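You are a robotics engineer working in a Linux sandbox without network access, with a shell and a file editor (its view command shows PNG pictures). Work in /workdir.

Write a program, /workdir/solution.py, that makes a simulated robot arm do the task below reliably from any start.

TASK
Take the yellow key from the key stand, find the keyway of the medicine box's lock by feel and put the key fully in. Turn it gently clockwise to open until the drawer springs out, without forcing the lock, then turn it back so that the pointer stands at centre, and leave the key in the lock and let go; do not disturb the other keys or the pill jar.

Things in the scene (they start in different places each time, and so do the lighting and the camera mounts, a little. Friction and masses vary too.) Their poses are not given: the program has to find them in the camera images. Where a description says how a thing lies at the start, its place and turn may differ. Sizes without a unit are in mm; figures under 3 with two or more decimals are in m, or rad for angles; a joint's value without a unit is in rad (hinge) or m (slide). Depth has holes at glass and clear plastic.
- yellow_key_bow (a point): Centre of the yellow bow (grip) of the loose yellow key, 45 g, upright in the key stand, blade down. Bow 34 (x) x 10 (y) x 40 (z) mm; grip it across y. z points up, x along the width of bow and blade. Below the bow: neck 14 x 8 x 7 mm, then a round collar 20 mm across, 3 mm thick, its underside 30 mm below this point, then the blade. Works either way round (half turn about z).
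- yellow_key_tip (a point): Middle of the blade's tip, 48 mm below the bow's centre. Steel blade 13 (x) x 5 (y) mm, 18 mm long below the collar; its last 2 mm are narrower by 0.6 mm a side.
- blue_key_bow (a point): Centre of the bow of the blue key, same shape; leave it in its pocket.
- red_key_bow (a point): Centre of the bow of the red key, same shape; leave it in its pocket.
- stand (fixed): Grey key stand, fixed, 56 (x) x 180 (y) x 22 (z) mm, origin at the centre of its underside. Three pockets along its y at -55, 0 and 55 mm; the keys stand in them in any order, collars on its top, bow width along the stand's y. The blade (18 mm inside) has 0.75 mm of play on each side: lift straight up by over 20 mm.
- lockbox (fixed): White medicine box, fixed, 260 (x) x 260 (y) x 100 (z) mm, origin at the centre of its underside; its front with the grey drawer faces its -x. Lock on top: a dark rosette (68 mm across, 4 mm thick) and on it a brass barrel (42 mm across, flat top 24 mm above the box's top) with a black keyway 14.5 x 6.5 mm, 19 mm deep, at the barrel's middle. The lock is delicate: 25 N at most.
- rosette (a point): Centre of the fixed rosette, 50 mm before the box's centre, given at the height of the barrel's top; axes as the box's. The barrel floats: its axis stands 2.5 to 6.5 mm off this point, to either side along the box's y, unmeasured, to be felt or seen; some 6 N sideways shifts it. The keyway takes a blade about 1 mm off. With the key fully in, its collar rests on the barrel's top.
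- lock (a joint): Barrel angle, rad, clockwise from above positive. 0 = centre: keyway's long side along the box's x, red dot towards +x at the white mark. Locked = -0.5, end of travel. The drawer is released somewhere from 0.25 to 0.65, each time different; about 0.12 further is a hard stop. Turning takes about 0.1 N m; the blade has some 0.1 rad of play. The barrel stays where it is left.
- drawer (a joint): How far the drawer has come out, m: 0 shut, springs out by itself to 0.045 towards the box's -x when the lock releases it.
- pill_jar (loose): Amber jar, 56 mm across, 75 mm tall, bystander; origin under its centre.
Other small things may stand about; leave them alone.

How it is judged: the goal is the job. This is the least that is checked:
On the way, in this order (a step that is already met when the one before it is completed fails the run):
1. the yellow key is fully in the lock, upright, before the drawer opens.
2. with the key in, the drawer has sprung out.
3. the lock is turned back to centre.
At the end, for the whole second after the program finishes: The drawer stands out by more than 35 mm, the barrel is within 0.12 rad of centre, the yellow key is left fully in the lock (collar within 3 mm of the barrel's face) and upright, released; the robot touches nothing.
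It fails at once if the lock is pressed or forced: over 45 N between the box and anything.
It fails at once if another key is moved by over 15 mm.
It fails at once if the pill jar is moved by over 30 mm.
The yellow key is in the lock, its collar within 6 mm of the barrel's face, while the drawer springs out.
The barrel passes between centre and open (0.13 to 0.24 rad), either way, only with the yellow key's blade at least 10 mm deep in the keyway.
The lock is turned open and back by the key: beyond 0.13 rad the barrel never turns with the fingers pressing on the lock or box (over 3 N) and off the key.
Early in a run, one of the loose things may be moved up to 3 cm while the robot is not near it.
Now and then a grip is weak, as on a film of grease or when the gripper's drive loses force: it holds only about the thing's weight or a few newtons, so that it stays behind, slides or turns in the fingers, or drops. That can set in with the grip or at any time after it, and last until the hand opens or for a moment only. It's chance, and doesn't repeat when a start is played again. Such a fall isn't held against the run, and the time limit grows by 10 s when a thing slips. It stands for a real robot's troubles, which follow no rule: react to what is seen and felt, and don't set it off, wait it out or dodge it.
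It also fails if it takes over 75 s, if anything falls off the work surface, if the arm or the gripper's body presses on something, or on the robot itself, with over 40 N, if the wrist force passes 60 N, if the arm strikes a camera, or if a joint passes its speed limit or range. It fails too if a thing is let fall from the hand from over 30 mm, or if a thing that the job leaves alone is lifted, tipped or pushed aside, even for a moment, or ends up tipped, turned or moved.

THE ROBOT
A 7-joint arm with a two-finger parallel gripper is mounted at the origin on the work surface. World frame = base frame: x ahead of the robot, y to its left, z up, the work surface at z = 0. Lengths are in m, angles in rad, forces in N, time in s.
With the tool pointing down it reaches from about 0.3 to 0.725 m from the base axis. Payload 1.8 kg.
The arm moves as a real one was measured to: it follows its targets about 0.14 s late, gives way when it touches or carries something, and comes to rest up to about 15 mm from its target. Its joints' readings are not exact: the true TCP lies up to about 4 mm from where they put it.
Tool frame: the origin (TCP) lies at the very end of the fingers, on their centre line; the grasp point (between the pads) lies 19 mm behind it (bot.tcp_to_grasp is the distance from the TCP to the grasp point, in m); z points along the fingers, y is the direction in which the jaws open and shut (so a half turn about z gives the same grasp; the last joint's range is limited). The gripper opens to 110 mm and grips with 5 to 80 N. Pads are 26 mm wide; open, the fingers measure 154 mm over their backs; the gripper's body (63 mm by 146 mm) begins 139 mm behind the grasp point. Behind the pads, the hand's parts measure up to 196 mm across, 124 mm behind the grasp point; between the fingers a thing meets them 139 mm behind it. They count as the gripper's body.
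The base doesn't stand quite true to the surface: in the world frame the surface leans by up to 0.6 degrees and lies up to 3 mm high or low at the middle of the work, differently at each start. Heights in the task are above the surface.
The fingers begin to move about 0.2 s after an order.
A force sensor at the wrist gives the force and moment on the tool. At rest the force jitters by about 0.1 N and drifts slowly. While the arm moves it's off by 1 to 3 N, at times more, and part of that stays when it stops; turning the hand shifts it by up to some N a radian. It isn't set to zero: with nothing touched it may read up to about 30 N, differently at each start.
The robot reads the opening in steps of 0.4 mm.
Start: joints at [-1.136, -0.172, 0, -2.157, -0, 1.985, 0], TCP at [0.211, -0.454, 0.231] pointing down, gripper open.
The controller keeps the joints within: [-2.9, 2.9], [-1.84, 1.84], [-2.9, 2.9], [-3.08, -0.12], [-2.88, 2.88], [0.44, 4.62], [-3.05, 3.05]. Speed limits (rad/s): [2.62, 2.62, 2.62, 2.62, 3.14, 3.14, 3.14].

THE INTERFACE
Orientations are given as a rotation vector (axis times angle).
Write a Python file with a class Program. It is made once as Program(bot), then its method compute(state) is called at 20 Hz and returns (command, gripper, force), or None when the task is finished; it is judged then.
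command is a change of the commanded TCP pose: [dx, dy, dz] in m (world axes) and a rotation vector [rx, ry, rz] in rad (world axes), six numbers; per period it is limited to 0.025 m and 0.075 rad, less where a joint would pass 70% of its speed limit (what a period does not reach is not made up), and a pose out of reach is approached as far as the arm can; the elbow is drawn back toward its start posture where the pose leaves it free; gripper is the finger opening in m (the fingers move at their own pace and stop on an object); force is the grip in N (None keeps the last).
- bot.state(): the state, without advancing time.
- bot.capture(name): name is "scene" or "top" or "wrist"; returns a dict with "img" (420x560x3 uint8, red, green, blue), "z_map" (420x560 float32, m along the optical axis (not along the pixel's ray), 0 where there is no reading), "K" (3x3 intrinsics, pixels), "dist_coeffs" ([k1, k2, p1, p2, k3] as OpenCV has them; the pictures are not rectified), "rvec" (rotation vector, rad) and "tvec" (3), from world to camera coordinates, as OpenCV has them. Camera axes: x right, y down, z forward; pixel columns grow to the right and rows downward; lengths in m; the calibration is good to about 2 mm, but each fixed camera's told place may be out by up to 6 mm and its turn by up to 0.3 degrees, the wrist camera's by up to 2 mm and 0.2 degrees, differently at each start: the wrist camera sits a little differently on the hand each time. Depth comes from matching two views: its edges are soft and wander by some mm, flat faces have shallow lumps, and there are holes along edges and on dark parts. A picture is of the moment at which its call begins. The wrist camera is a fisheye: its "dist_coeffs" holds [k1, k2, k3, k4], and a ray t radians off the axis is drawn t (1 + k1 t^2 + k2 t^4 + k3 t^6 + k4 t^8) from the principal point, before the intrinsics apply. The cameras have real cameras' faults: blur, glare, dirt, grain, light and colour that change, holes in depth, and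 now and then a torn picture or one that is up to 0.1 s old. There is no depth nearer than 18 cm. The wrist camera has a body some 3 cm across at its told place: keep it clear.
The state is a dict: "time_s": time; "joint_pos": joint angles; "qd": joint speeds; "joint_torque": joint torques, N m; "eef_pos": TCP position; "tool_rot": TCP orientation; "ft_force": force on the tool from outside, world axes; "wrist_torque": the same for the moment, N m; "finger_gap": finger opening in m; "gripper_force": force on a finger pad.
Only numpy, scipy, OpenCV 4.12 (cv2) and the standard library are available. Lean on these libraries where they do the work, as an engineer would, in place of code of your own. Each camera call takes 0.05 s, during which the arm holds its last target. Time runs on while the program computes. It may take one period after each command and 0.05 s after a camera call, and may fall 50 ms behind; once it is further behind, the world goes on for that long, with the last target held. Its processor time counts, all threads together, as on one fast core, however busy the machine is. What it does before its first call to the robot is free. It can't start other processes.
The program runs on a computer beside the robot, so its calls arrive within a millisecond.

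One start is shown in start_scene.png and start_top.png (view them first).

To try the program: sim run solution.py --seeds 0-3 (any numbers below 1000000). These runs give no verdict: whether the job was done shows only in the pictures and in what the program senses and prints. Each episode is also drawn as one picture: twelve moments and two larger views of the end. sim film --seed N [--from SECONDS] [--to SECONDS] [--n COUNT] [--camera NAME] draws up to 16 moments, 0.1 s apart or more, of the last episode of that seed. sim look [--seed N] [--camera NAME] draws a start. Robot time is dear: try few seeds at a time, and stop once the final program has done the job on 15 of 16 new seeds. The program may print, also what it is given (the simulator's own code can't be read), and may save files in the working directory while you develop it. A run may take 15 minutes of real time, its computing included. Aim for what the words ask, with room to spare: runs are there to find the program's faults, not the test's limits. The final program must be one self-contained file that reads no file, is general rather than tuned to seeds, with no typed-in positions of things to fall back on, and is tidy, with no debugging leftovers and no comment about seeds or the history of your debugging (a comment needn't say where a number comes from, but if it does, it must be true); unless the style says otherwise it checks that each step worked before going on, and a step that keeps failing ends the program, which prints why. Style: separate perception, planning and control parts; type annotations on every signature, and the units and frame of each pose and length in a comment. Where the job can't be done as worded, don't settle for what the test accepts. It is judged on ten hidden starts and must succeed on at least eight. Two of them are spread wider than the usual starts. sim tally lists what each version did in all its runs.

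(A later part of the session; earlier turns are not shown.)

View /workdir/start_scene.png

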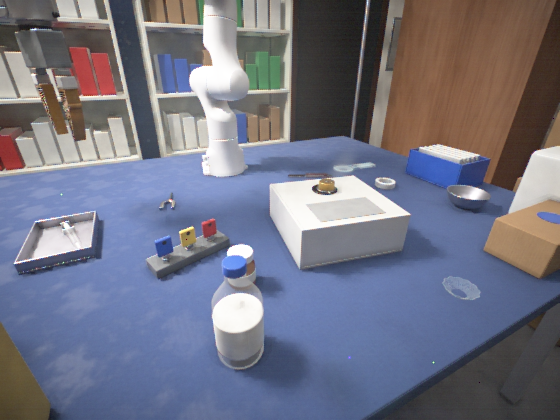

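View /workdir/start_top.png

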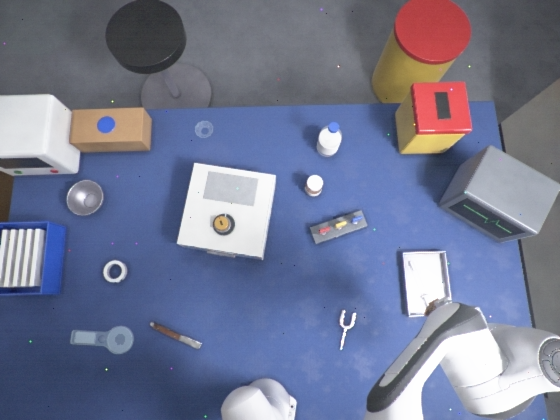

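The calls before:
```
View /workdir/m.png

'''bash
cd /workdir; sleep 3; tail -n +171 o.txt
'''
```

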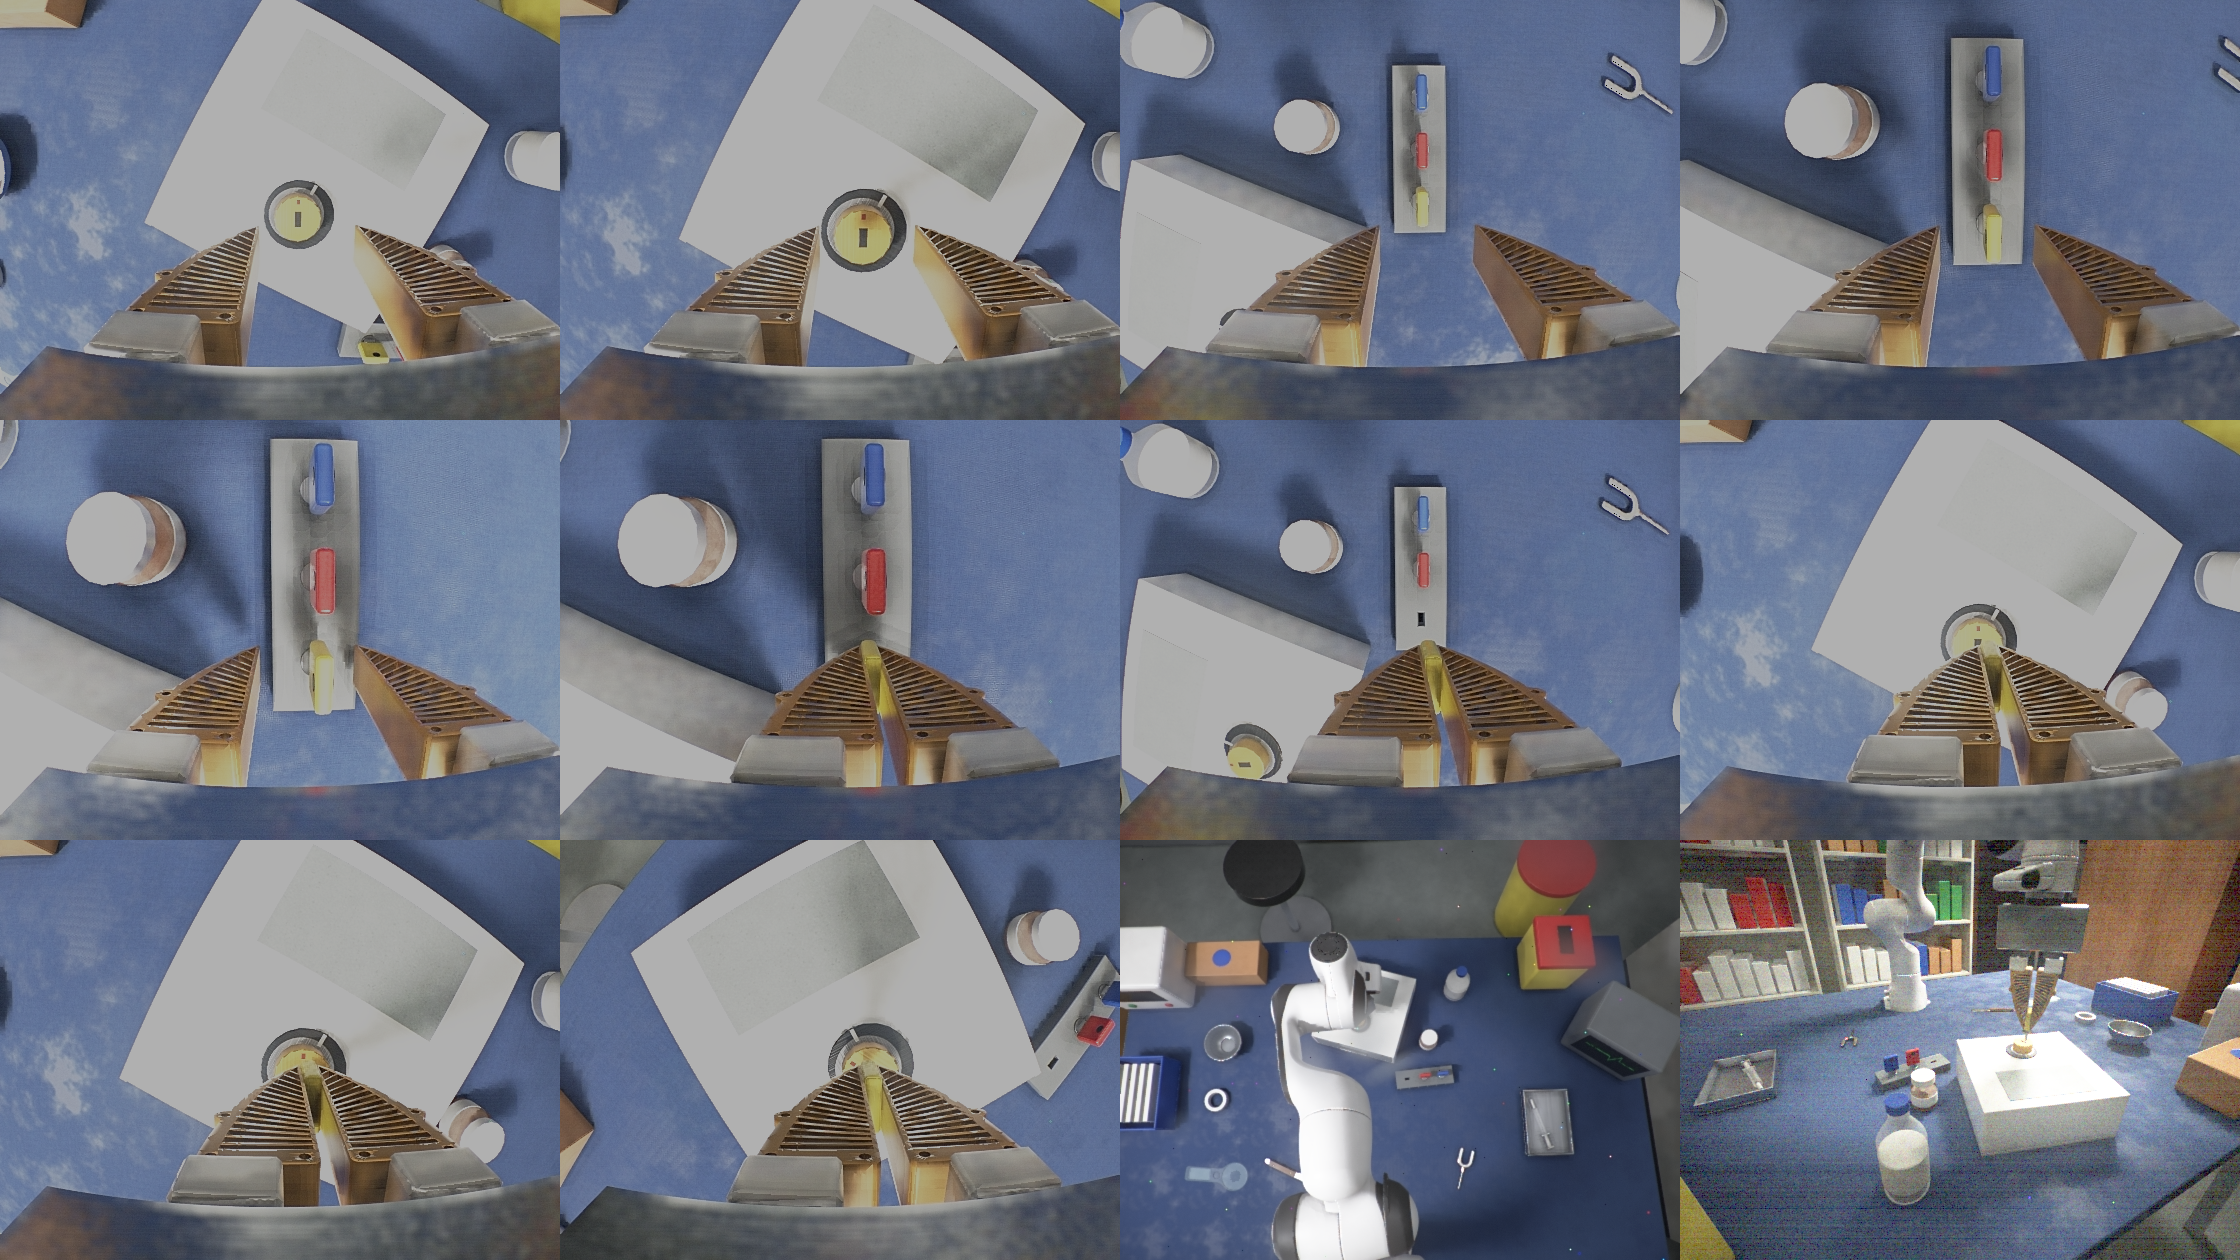

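```text
34.30 key_los [487.24 -87.05  82.7 ] [ 0.97 -0.4   2.65] [  7.35 -12.75  -3.73] [ 0.36 -0.11 -0.2 ] 59.9 0.0
34.50 key_los [487.82 -87.51  82.85] [ 0.76 -0.05  3.83] [ 11.56 -17.11  -4.79] [0.37 0.06 0.45] 59.9 0.0
34.70 key_los [488.87 -88.57  83.15] [-0.53  1.51  4.71] [ 14.99 -17.63  -1.67] [0.32 0.24 0.45] 59.9 0.0
34.90 key_los [489.5  -88.44  83.3 ] [-1.89  2.09  5.6 ] [ 14.77 -17.82   5.08] [ 0.06 -0.16  0.09] 59.9 0.0
35.10 key_los [489.77 -87.79  83.34] [-3.12  1.82  6.57] [ 13.65 -18.63   8.4 ] [0.82 0.05 0.01] 59.9 0.0
35.30 key_los [489.84 -87.59  83.39] [-4.22  1.75  7.51] [ 12.57 -19.66   7.79] [ 0.03  0.04 -0.06] 59.9 0.0
35.50 key_los [490.21 -87.79  84.24] [-5.76  2.13  7.35] [ 12.36 -18.65   6.69] [ 0.4  -0.35  0.17] 59.9 0.0
35.70 key_los [489.8  -87.72  85.16] [-6.54  2.28  6.5 ] [ 12.41 -16.83   6.03] [ 0.12 -0.26  0.01] 59.9 0.0
35.90 key_los [488.52 -87.37  85.35] [-5.81  1.99  6.11] [ 12.13 -16.51   5.69] [-0.04 -0.3   0.49] 59.9 0.0
36.10 key_los [487.72 -87.19  85.19] [-4.93  1.71  6.12] [ 11.76 -16.94   5.43] [ 0.33 -0.2   0.61] 59.9 0.0
36.30 key_at [487.61 -87.21  85.12] [-4.57  1.63  5.72] [ 11.44 -17.     5.34] [0.55 0.09 0.37] 59.9 0.0
36.65 key_at [487.39 -87.15  84.8 ] [-3.6   1.29 -2.34] [  9.66 -14.5    4.46] [ 0.31 -0.13  0.15] 59.9 0.0
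36.85 key_at [486.11 -86.56  81.12] [ -0.95   0.21 -13.79] [ 7.09 -6.35  2.22] [ 0.24 -0.1   1.01] 59.9 0.0
37.05 key_at [484.72 -85.72  70.35] [  1.94  -1.16 -19.51] [ 4.27  0.13 -0.82] [ 0.56 -0.87  0.5 ] 59.9 0.0
37.25 key_at [485.4  -85.53  53.33] [  2.38  -1.76 -14.92] [ 1.82 -0.68 -3.28] [ 0.5  -0.43  0.2 ] 59.9 0.0
37.45 key_at [485.5  -85.48  38.49] [ 2.59 -1.92 -3.49] [ 0.9  -5.69 -4.29] [ 0.6  -0.16 -0.66] 59.9 0.0
37.65 key_at [485.02 -85.37  33.53] [ 3.07 -2.03  1.47] [ 0.62 -8.79 -4.53] [ 0.37 -0.31 -0.06] 59.9 0.0
37.85 key_at [485.26 -85.36  33.59] [ 2.83 -2.05  1.41] [ 0.73 -8.15 -4.63] [ 0.21 -0.42  0.24] 59.9 0.0
38.05 key_at [485.28 -85.31  33.59] [ 2.81 -2.09  1.41] [ 0.73 -8.11 -4.72] [ 0.13 -0.51  0.08] 59.9 0.0
38.25 key_at [485.29 -85.27  33.59] [ 2.81 -2.13  1.41] [ 0.72 -8.11 -4.81] [ 0.25 -0.34 -0.09] 59.9 0.0
38.45 key_ats [485.29 -85.24  33.59] [ 3.22 -2.49  1.62] [ 0.81 -9.33 -5.59] [ 0.3  -0.18  0.01] 59.9 0.0
38.65 key_ats [485.88 -85.68  33.75] [ 4.15 -3.24  2.27] [  1.64 -11.85  -7.67] [ 0.33  0.16 -0.36] 59.9 0.0
38.85 key_ats [486.91 -87.02  34.06] [ 4.05 -2.44  2.59] [  3.12 -10.72  -7.04] [ 0.52 -0.26 -0.29] 59.9 0.0
39.05 key_ats [487.37 -87.88  34.21] [ 4.09 -1.44  2.93] [ 4.55 -9.9  -5.96] [0.55 0.29 0.32] 59.9 0.0
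39.25 key_ats [487.51 -88.01  34.25] [ 4.33 -0.96  3.35] [ 5.84 -9.86 -5.84] [0.18 0.56 0.1 ] 59.9 0.0
39.45 key_ats [487.54 -87.89  34.26] [ 4.63 -0.76  3.79] [  7.03 -10.16  -6.24] [0.11 0.39 0.07] 59.9 0.0
39.65 key_ats [487.82 -87.84  34.42] [ 4.61 -0.55  4.03] [ 8.27 -9.92 -6.71] [0.16 0.63 0.05] 59.9 0.0
39.85 key_ats [488.27 -87.93  34.72] [ 4.14 -0.16  3.97] [ 9.63 -8.92 -6.96] [0.43 0.37 0.33] 59.9 0.0
40.05 key_ats [488.47 -87.99  34.84] [3.75 0.24 3.95] [10.94 -8.04 -7.15] [0.14 0.65 0.08] 59.9 0.0
40.25 key_ats [488.48 -87.98  34.85] [3.51 0.59 4.04] [12.18 -7.41 -7.4 ] [ 0.41  0.34 -0.08] 59.9 0.0
40.45 close [488.49 -87.88  34.85] [3.31 0.73 4.1 ] [12.79 -6.89 -7.25] [ 0.22  0.58 -0.  ] 59.9 0.0
40.80 close [488.52 -87.72  34.85] [3.28 0.57 4.1 ] [12.32 -6.81 -6.76] [0.41 0.5  0.14] 59.9 0.0
41.00 close [483.06 -87.57  34.3 ] [8.74 0.42 4.65] [  9.4  -21.59  -4.91] [-2.98  0.1   1.69] 7.9 40.1
41.20 close [483.82 -88.42  34.96] [7.98 1.27 4.  ] [  9.77 -19.36  -3.47] [-1.2  -0.12 -0.57] 8.3 39.9
41.40 close [483.82 -88.42  34.96] [7.98 1.27 4.  ] [  9.77 -19.36  -3.47] [-1.19 -0.55 -0.33] 8.3 39.9
41.60 close [483.82 -88.42  34.96] [7.98 1.27 4.  ] [  9.77 -19.36  -3.46] [-1.06 -0.14 -0.63] 8.3 39.9
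41.80 close [483.82 -88.42  34.96] [7.98 1.27 4.  ] [  9.77 -19.37  -3.47] [-1.06 -0.45 -0.32] 8.3 39.9
42.00 close [483.82 -88.42  34.96] [7.98 1.27 4.  ] [  9.77 -19.36  -3.46] [-1.18 -0.18 -0.24] 8.3 39.9
42.35 lift [483.82 -88.42  34.96] [7.98 1.27 5.12] [  9.77 -19.36  -3.47] [-1.18 -0.38 -0.58] 8.3 39.9
42.55 lift [483.82 -88.42  34.96] [7.98 1.27 9.51] [  9.77 -19.37  -3.47] [-1.27 -0.26 -0.41] 8.3 39.9
42.75 lift [483.91 -88.43  35.03] [ 7.9   1.28 16.12] [  9.78 -19.28  -3.47] [-2.02  0.02 -1.45] 8.3 39.9
42.95 lift [484.01 -88.26  37.34] [ 7.8   1.11 21.62] [  9.15 -22.23  -3.8 ] [-2.02  0.09 -1.13] 8.3 39.9
43.15 lift [484.2  -88.17  44.7 ] [ 7.61  1.02 22.06] [  8.48 -24.09  -3.87] [-1.7  -0.06 -1.24] 8.3 39.9
43.35 lift [486.25 -88.3   54.02] [ 5.56  1.15 19.41] [  9.07 -18.66  -4.09] [-0.2   0.78 -0.65] 9.5 7.9
43.55 lift [493.13 -88.65  64.  ] [-1.33  1.51 13.83] [11.5  -3.55 -5.57] [ 0.22  0.15 -0.73] 9.8 6.7
43.75 lifted [493.86 -88.65  68.66] [-2.09  1.5  11.17] [11.51 -2.01 -5.67] [-0.35  0.21 -0.2 ] 9.8 6.7
43.95 lifted [493.1  -88.49  70.86] [-1.87  1.3  27.  ] [ 9.34 -3.23 -4.63] [ 0.3  -0.16 -1.1 ] 9.8 6.7
44.15 lifted [492.47 -88.1   85.9 ] [-2.24  0.85 44.52] [ 4.54 -8.45 -3.02] [ 0.55  0.4  -1.37] 9.8 6.7
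44.35 lifted [493.02 -87.43 120.04] [-3.88  0.1  45.86] [-0.01 -7.72 -2.05] [-0.73 -0.07 -1.97] 9.8 6.7
44.55 lifted [492.37 -86.45 159.12] [-4.05 -0.94 33.53] [-2.87 -2.89 -1.97] [ 0.51 -0.66 -0.28] 9.8 6.7
44.75 lifted [491.44 -85.69 187.1 ] [-3.35 -1.71 12.9 ] [-3.35  1.58 -2.69] [-0.14  0.08 -0.61] 9.8 6.7
44.95 lifted [491.5  -85.56 194.47] [-3.41 -1.84  5.53] [-3.07  3.8  -2.98] [ 0.75  0.14 -1.19] 9.8 6.7
45.15 lifted [490.97 -85.47 194.33] [-2.88 -1.93  5.67] [-3.34  2.28 -2.97] [ 0.34 -0.25 -1.06] 9.8 6.7
45.35 lifted [490.94 -85.46 194.32] [-2.85 -1.94  5.68] [-3.36  2.17 -2.98] [ 0.43 -0.44 -0.67] 9.8 6.7
45.55 lifted [490.93 -85.46 194.32] [-2.84 -1.94  5.68] [-3.36  2.16 -2.98] [ 0.47 -0.23 -0.84] 9.8 6.7
45.75 lifteds [490.93 -85.46 194.32] [-3.27 -2.23  6.53] [-3.87  2.49 -3.43] [ 0.47 -0.28 -0.89] 9.8 6.7
45.95 lifteds [490.39 -85.37 194.18] [-4.3  -3.52 10.11] [-6.23  1.84 -5.22] [ 0.54 -0.22 -0.91] 9.8 6.7
46.15 lifteds [489.46 -85.31 194.48] [-4.37 -4.84 13.28] [-9.18 -2.07 -6.75] [ 0.4   0.07 -0.56] 9.8 6.7
46.35 lifteds [489.35 -86.01 197.13] [-5.02 -5.16 13.04] [-11.72  -3.37  -6.51] [ 0.16 -0.3  -1.06] 9.8 6.7
46.55 lifteds [488.92 -86.55 200.07] [-5.21 -5.22 10.67] [-13.78  -1.47  -5.59] [ 0.62  0.03 -0.26] 9.8 6.7
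46.75 lifteds [488.7  -86.63 201.32] [-5.38 -5.61  8.8 ] [-15.87   0.26  -5.3 ] [ 0.56 -0.04 -0.61] 9.8 6.7
46.95 lifteds [488.67 -86.63 201.33] [-5.7  -6.08  8.  ] [-18.11   0.92  -5.21] [ 0.56 -0.11 -0.69] 9.8 6.7
47.15 lifteds [488.65 -86.69 201.33] [-6.03 -6.47  7.21] [-20.09   1.57  -5.27] [ 0.58 -0.04 -0.38] 9.8 6.7
47.35 lifteds [488.57 -87.16 201.32] [-6.26 -6.26  6.42] [-20.09   1.88  -6.41] [ 0.38 -0.16 -0.45] 9.8 6.7
47.55 lifteds [488.51 -87.5  201.32] [-6.46 -5.92  5.62] [-19.65   2.11  -7.78] [ 0.34  0.08 -0.37] 9.8 6.7
47.75 held_hi [488.49 -87.64 201.32] [-6.41 -5.52  5.01] [-19.41   2.32  -6.73] [ 0.4  -0.01 -0.52] 9.8 6.7
48.10 held_hi [488.5  -87.55 201.32] [-1.77 -1.59  4.75] [-18.05   2.11  38.02] [ 0.41 -0.35 -0.71] 9.8 6.7
48.30 held_hi [489.14 -83.93 201.33] [7.59 3.4  4.17] [-14.63   1.46 101.71] [ 0.18 -0.45 -0.21] 9.8 6.7
48.50 held_hi [492.16 -76.78 202.04] [18.84  8.55  2.66] [-10.97   2.23 146.53] [-0.88 -0.34  0.  ] 9.8 6.7
48.70 held_hi [503.86 -65.46 202.9 ] [24.62 12.29  0.8 ] [ -8.13   5.12 178.41] [-0.3  -0.93 -0.33] 9.8 6.7
48.90 held_hi [521.52 -50.49 201.64] [26.57 14.23  0.94] [ -6.25   6.41 199.14] [-0.31 -0.45 -0.56] 9.8 6.7
49.10 held_hi [542.36 -33.86 199.69] [26.4  15.42  1.72] [ -5.47   9.35 209.97] [ 0.1  -0.76 -0.88] 9.8 6.7
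49.30 held_hi [563.81 -16.07 197.99] [25.63 15.46  2.25] [ -6.28  11.58 211.14] [-0.31  0.75  0.65] 9.8 6.7
49.50 held_hi [584.11   2.27 196.78] [24.93 14.02  2.34] [ -8.77  10.29 202.64] [-1.49 -0.96  0.08] 9.8 6.7
49.70 held_hi [603.36  19.96 195.62] [23.17 11.4   2.51] [-12.62   8.39 184.33] [-1.04 -0.96  0.49] 9.8 6.7
49.90 held_hi [620.68  34.82 194.34] [20.11  8.83  2.98] [-13.28   6.66 155.46] [-1.43  0.27 -0.5 ] 9.8 6.7
50.10 held_hi [635.13  46.7  193.13] [15.66  5.57  3.62] [-13.42   5.14 116.49] [-0.24  0.23 -0.44] 9.8 6.7
50.30 held_hi [645.71  54.89 192.17] [9.74 1.4  4.32] [-13.93   3.94  67.59] [-0.97 -0.66 -1.1 ] 9.8 6.7
50.50 held_hi [651.39  59.02 191.55] [ 4.27 -2.55  4.93] [-15.11   3.17  26.72] [-1.99 -0.64 -0.38] 9.8 6.7
50.70 held_hi [652.53  59.89 191.68] [ 3.13 -3.42  4.8 ] [-15.43   2.74  18.11] [-1.69 -0.62 -0.26] 9.8 6.7
50.90 held_hi [652.67  59.43 191.99] [ 2.99 -2.96  4.49] [-13.82   2.91  16.45] [-2.08 -0.91 -0.67] 9.8 6.7
51.10 held_hi [652.74  58.82 191.9 ] [ 2.92 -2.35  4.57] [-11.52   3.03  15.82] [-2.01 -0.8  -0.85] 9.8 6.7
51.30 held_hi [652.8   58.31 191.82] [ 2.86 -1.85  4.65] [-9.35  3.16 15.35] [-1.88 -0.48 -0.38] 9.8 6.7
51.50 held_his [652.82  57.8  191.92] [ 4.1  -1.99  6.64] [-10.83   4.55  20.93] [-1.79 -0.39 -0.8 ] 9.8 6.7
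51.70 held_his [653.06  57.4  194.25] [ 5.55 -2.22  6.3 ] [-12.31   3.87  21.15] [-2.13 -1.15 -0.29] 9.8 6.7
51.90 held_his [654.67  57.21 196.82] [ 4.92 -2.52  4.  ] [-13.12   4.3   18.48] [-2.25 -0.76 -0.84] 9.8 6.7
52.10 held_his [655.98  56.98 196.93] [ 3.67 -2.65  3.54] [-13.07   4.22  16.46] [-1.7  -0.76 -0.88] 9.8 6.7
52.30 held_his [656.37  56.63 196.02] [ 2.89 -2.49  4.54] [-12.02   3.28  15.46] [-1.82 -1.23 -1.01] 9.8 6.7
52.50 held_his [656.39  56.27 195.88] [ 2.45 -2.08  5.03] [-10.15   2.87  15.  ] [-1.83 -0.99 -1.1 ] 9.8 6.7
52.70 held_his [656.42  55.95 195.85] [ 1.97 -1.52  5.42] [-7.7   2.68 14.64] [-1.96 -0.93 -0.95] 9.8 6.7
52.90 held_his [656.44  55.65 195.82] [ 1.49 -0.8   5.84] [-4.73  2.48 14.2 ] [-1.71 -1.04 -0.85] 9.8 6.7
53.10 held_his [656.45  55.41 195.79] [1.   0.03 6.27] [-1.35  2.29 13.64] [-1.94 -0.53 -0.45] 9.8 6.7
53.30 held_his [656.46  55.22 195.77] [0.51 0.93 6.71] [ 2.36  2.12 12.98] [-1.52 -0.81 -0.57] 9.8 6.7
53.65 held_lo [656.48  55.03 195.76] [0.3  1.32 4.39] [ 4.09  1.96 11.87] [-1.67 -0.7  -0.47] 9.8 6.7
53.85 held_lo [656.46  54.79 195.61] [ 0.05  1.59 -4.32] [5.21 1.27 9.07] [-1.54 -0.75 -0.24] 9.8 6.7
54.05 held_lo [655.85  54.48 190.93] [  0.32   1.94 -11.39] [ 6.89 -4.5   5.26] [-1.69 -0.64  0.77] 9.8 6.7
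54.25 held_lo [656.32  54.24 178.65] [-0.47  2.21 -9.91] [ 7.87 -6.52  1.74] [-1.86 -0.46  0.35] 9.8 6.7
54.45 held_lo [656.05  53.91 166.35] [-0.38  2.56 -3.58] [ 8.6  -8.22 -0.1 ] [-1.42 -0.15 -0.85] 9.8 6.7
54.65 held_lo [655.46  53.61 160.48] [0.2  2.86 2.  ] [ 9.16 -9.15 -0.03] [-1.95 -1.01 -0.71] 9.8 6.7
54.85 held_lo [655.56  53.5  160.23] [0.09 2.97 2.25] [ 9.62 -8.65  0.01] [-1.84 -0.95 -0.26] 9.8 6.7
55.05 held_lo [655.63  53.41 160.23] [0.02 3.06 2.24] [10.07 -8.44  0.03] [-2.29 -0.51 -0.6 ] 9.8 6.7
55.25 held_lo [655.64  53.31 160.23] [0.01 3.16 2.25] [10.51 -8.4   0.08] [-1.85 -0.35 -0.37] 9.8 6.7
55.45 held_lo [655.65  53.21 160.22] [0.   3.26 2.25] [10.91 -8.37  0.12] [-1.78 -0.41 -0.34] 9.8 6.7
55.65 held_los [655.78  53.17 160.25] [-0.15  4.79  3.23] [ 16.22 -11.69   0.18] [-1.84 -0.75 -0.56] 9.8 6.7
55.85 held_los [657.04  54.52 160.58] [-1.92  4.98  4.12] [ 17.94 -11.6    1.99] [-2.19 -0.55 -0.22] 9.8 6.7
56.05 held_los [657.98  56.02 160.83] [-4.08  4.05  4.9 ] [ 16.32 -10.44   5.18] [-1.85 -0.97 -0.31] 9.8 6.7
56.25 held_los [658.21  56.68 160.67] [-5.82  3.38  6.09] [ 15.22 -10.24   8.31] [-1.92 -1.   -0.83] 9.8 6.7
56.45 held_los [658.08  56.85 160.32] [-7.18  3.    7.67] [ 14.98 -10.9   11.05] [-1.9  -0.96 -0.74] 9.8 6.7
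56.65 held_los [657.44  56.89 160.75] [-7.8   2.72  8.43] [ 14.91 -11.38  11.39] [-1.91 -0.27 -0.33] 9.8 6.7
56.85 held_los [656.34  56.81 162.2 ] [-7.36  2.57  7.49] [ 14.75 -10.77  10.43] [-1.89 -1.12 -0.36] 9.8 6.7
57.05 held_los [655.39  56.53 163.08] [-6.44  2.75  6.39] [ 14.69 -10.4    9.78] [-1.94 -0.61 -0.21] 9.8 6.7
57.25 held_los [655.06  56.33 162.84] [-5.8   3.    6.32] [ 14.65 -10.63   9.58] [-1.8  -0.65 -0.38] 9.8 6.7
57.45 held_los [655.    56.28 162.61] [-5.35  3.16  6.43] [ 14.56 -10.74   9.61] [-1.76 -0.42 -0.18] 9.8 6.7
57.80 held_turn [655.05  56.41 162.63] [-5.21  3.    6.29] [ 14.28 -10.41  -6.61] [-1.95 -0.73 -0.04] 9.8 6.7
58.00 held_turn [655.06  56.27 162.61] [-4.83  2.95  5.89] [ 10.96  -9.97 -66.47] [-1.2  -0.12 -0.27] 9.8 6.7
58.20 held_turn [655.14  55.18 162.58] [-4.3   3.73  5.23] [   9.64   -9.25 -112.82] [-1.91 -0.87 -0.04] 9.8 6.7
58.40 held_turn [655.14  55.08 162.56] [-3.53  3.43  4.39] [   9.64   -8.32 -141.54] [-1.78  0.16  0.28] 9.8 6.7
58.60 held_turn [655.16  54.94 162.58] [-2.68  3.14  3.42] [   9.74   -7.05 -157.77] [-2.    0.27 -0.36] 9.8 6.7
58.80 held_turn [655.22  54.4  162.63] [-1.86  3.23  2.39] [   9.8    -5.4  -162.14] [-1.59  0.05  0.12] 9.8 6.7
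59.00 held_turn [655.29  53.85 162.72] [-1.1   3.36  1.38] [   9.8    -3.48 -154.91] [-1.47  0.08  0.11] 9.8 6.7
59.20 held_turn [655.36  53.39 162.82] [-0.46  3.46  0.5 ] [   9.76   -1.53 -136.15] [-0.75  0.76 -0.29] 9.8 6.7
59.40 held_turn [655.26  52.97 162.31] [0.14 3.63 0.44] [   9.81   -0.8  -105.84] [-0.15  0.53  0.26] 9.8 6.7
59.60 held_turn [655.02  52.58 161.24] [0.63 3.9  1.25] [ 10.12  -1.53 -63.98] [-0.95  0.14  0.23] 9.8 6.7
59.80 held_turn [654.88  52.47 160.67] [0.78 4.   1.8 ] [ 10.31  -2.16 -27.54] [-1.1   0.08 -0.65] 9.8 6.7
60.00 held_turn [654.87  52.47 160.66] [0.78 4.   1.82] [ 10.33  -2.15 -20.02] [-0.32  0.12 -0.5 ] 9.8 6.7
60.20 held_turn [654.87  52.47 160.66] [0.78 4.   1.82] [ 10.33  -2.14 -18.45] [-0.11  0.45 -0.49] 9.8 6.7
60.40 held_turn [654.87  52.47 160.66] [0.78 4.   1.82] [ 10.33  -2.13 -17.79] [-0.55  0.25 -0.55] 9.8 6.7
60.60 held_turn [654.87  52.52 160.66] [0.79 3.95 1.82] [ 10.3   -2.13 -17.33] [-0.43  0.19 -0.64] 9.8 6.7
60.80 held_turns [654.81  53.16 160.64] [1.21 4.9  2.65] [ 14.52  -3.14 -24.07] [-0.27 -0.12 -0.7 ] 9.8 6.7
61.00 held_turns [654.7   54.43 160.62] [1.87 5.15 3.79] [ 19.62  -4.5  -25.24] [-0.04 -0.3  -0.29] 9.8 6.7
61.20 held_turns [654.6  55.6 160.6] [2.58 4.75 4.93] [ 23.68  -5.93 -23.32] [-0.41  0.3  -0.71] 9.8 6.7
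61.40 held_turns [654.52  56.54 160.58] [3.33 3.94 6.08] [ 23.97  -7.65 -21.42] [-0.72  0.56  0.05] 9.8 6.7
61.60 held_turns [654.54  56.38 160.54] [3.99 4.08 7.27] [ 22.83  -9.54 -19.09] [-0.38  0.28 -0.49] 9.8 6.7
61.80 held_turns [655.03  56.15 161.02] [4.02 4.49 7.82] [ 21.89 -10.06 -17.1 ] [-0.94  0.39 -0.82] 9.8 6.7
62.00 held_turns [655.85  56.64 161.92] [3.25 4.02 7.45] [ 20.34  -8.67 -16.37] [-0.15  0.65 -0.59] 9.8 6.7
62.20 held_turns [656.21  57.15 162.32] [2.62 3.19 7.2 ] [ 18.35  -7.56 -16.09] [-0.58  0.51 -0.47] 9.8 6.7
62.40 held_turns [656.21  57.3  162.32] [2.29 2.56 7.29] [ 16.09  -7.22 -15.47] [-0.72  0.48 -0.34] 9.8 6.7
62.60 held_turns [656.2   57.34 162.31] [1.97 2.02 7.4 ] [ 13.58  -6.95 -14.66] [-0.86  0.63 -0.54] 9.8 6.7
```

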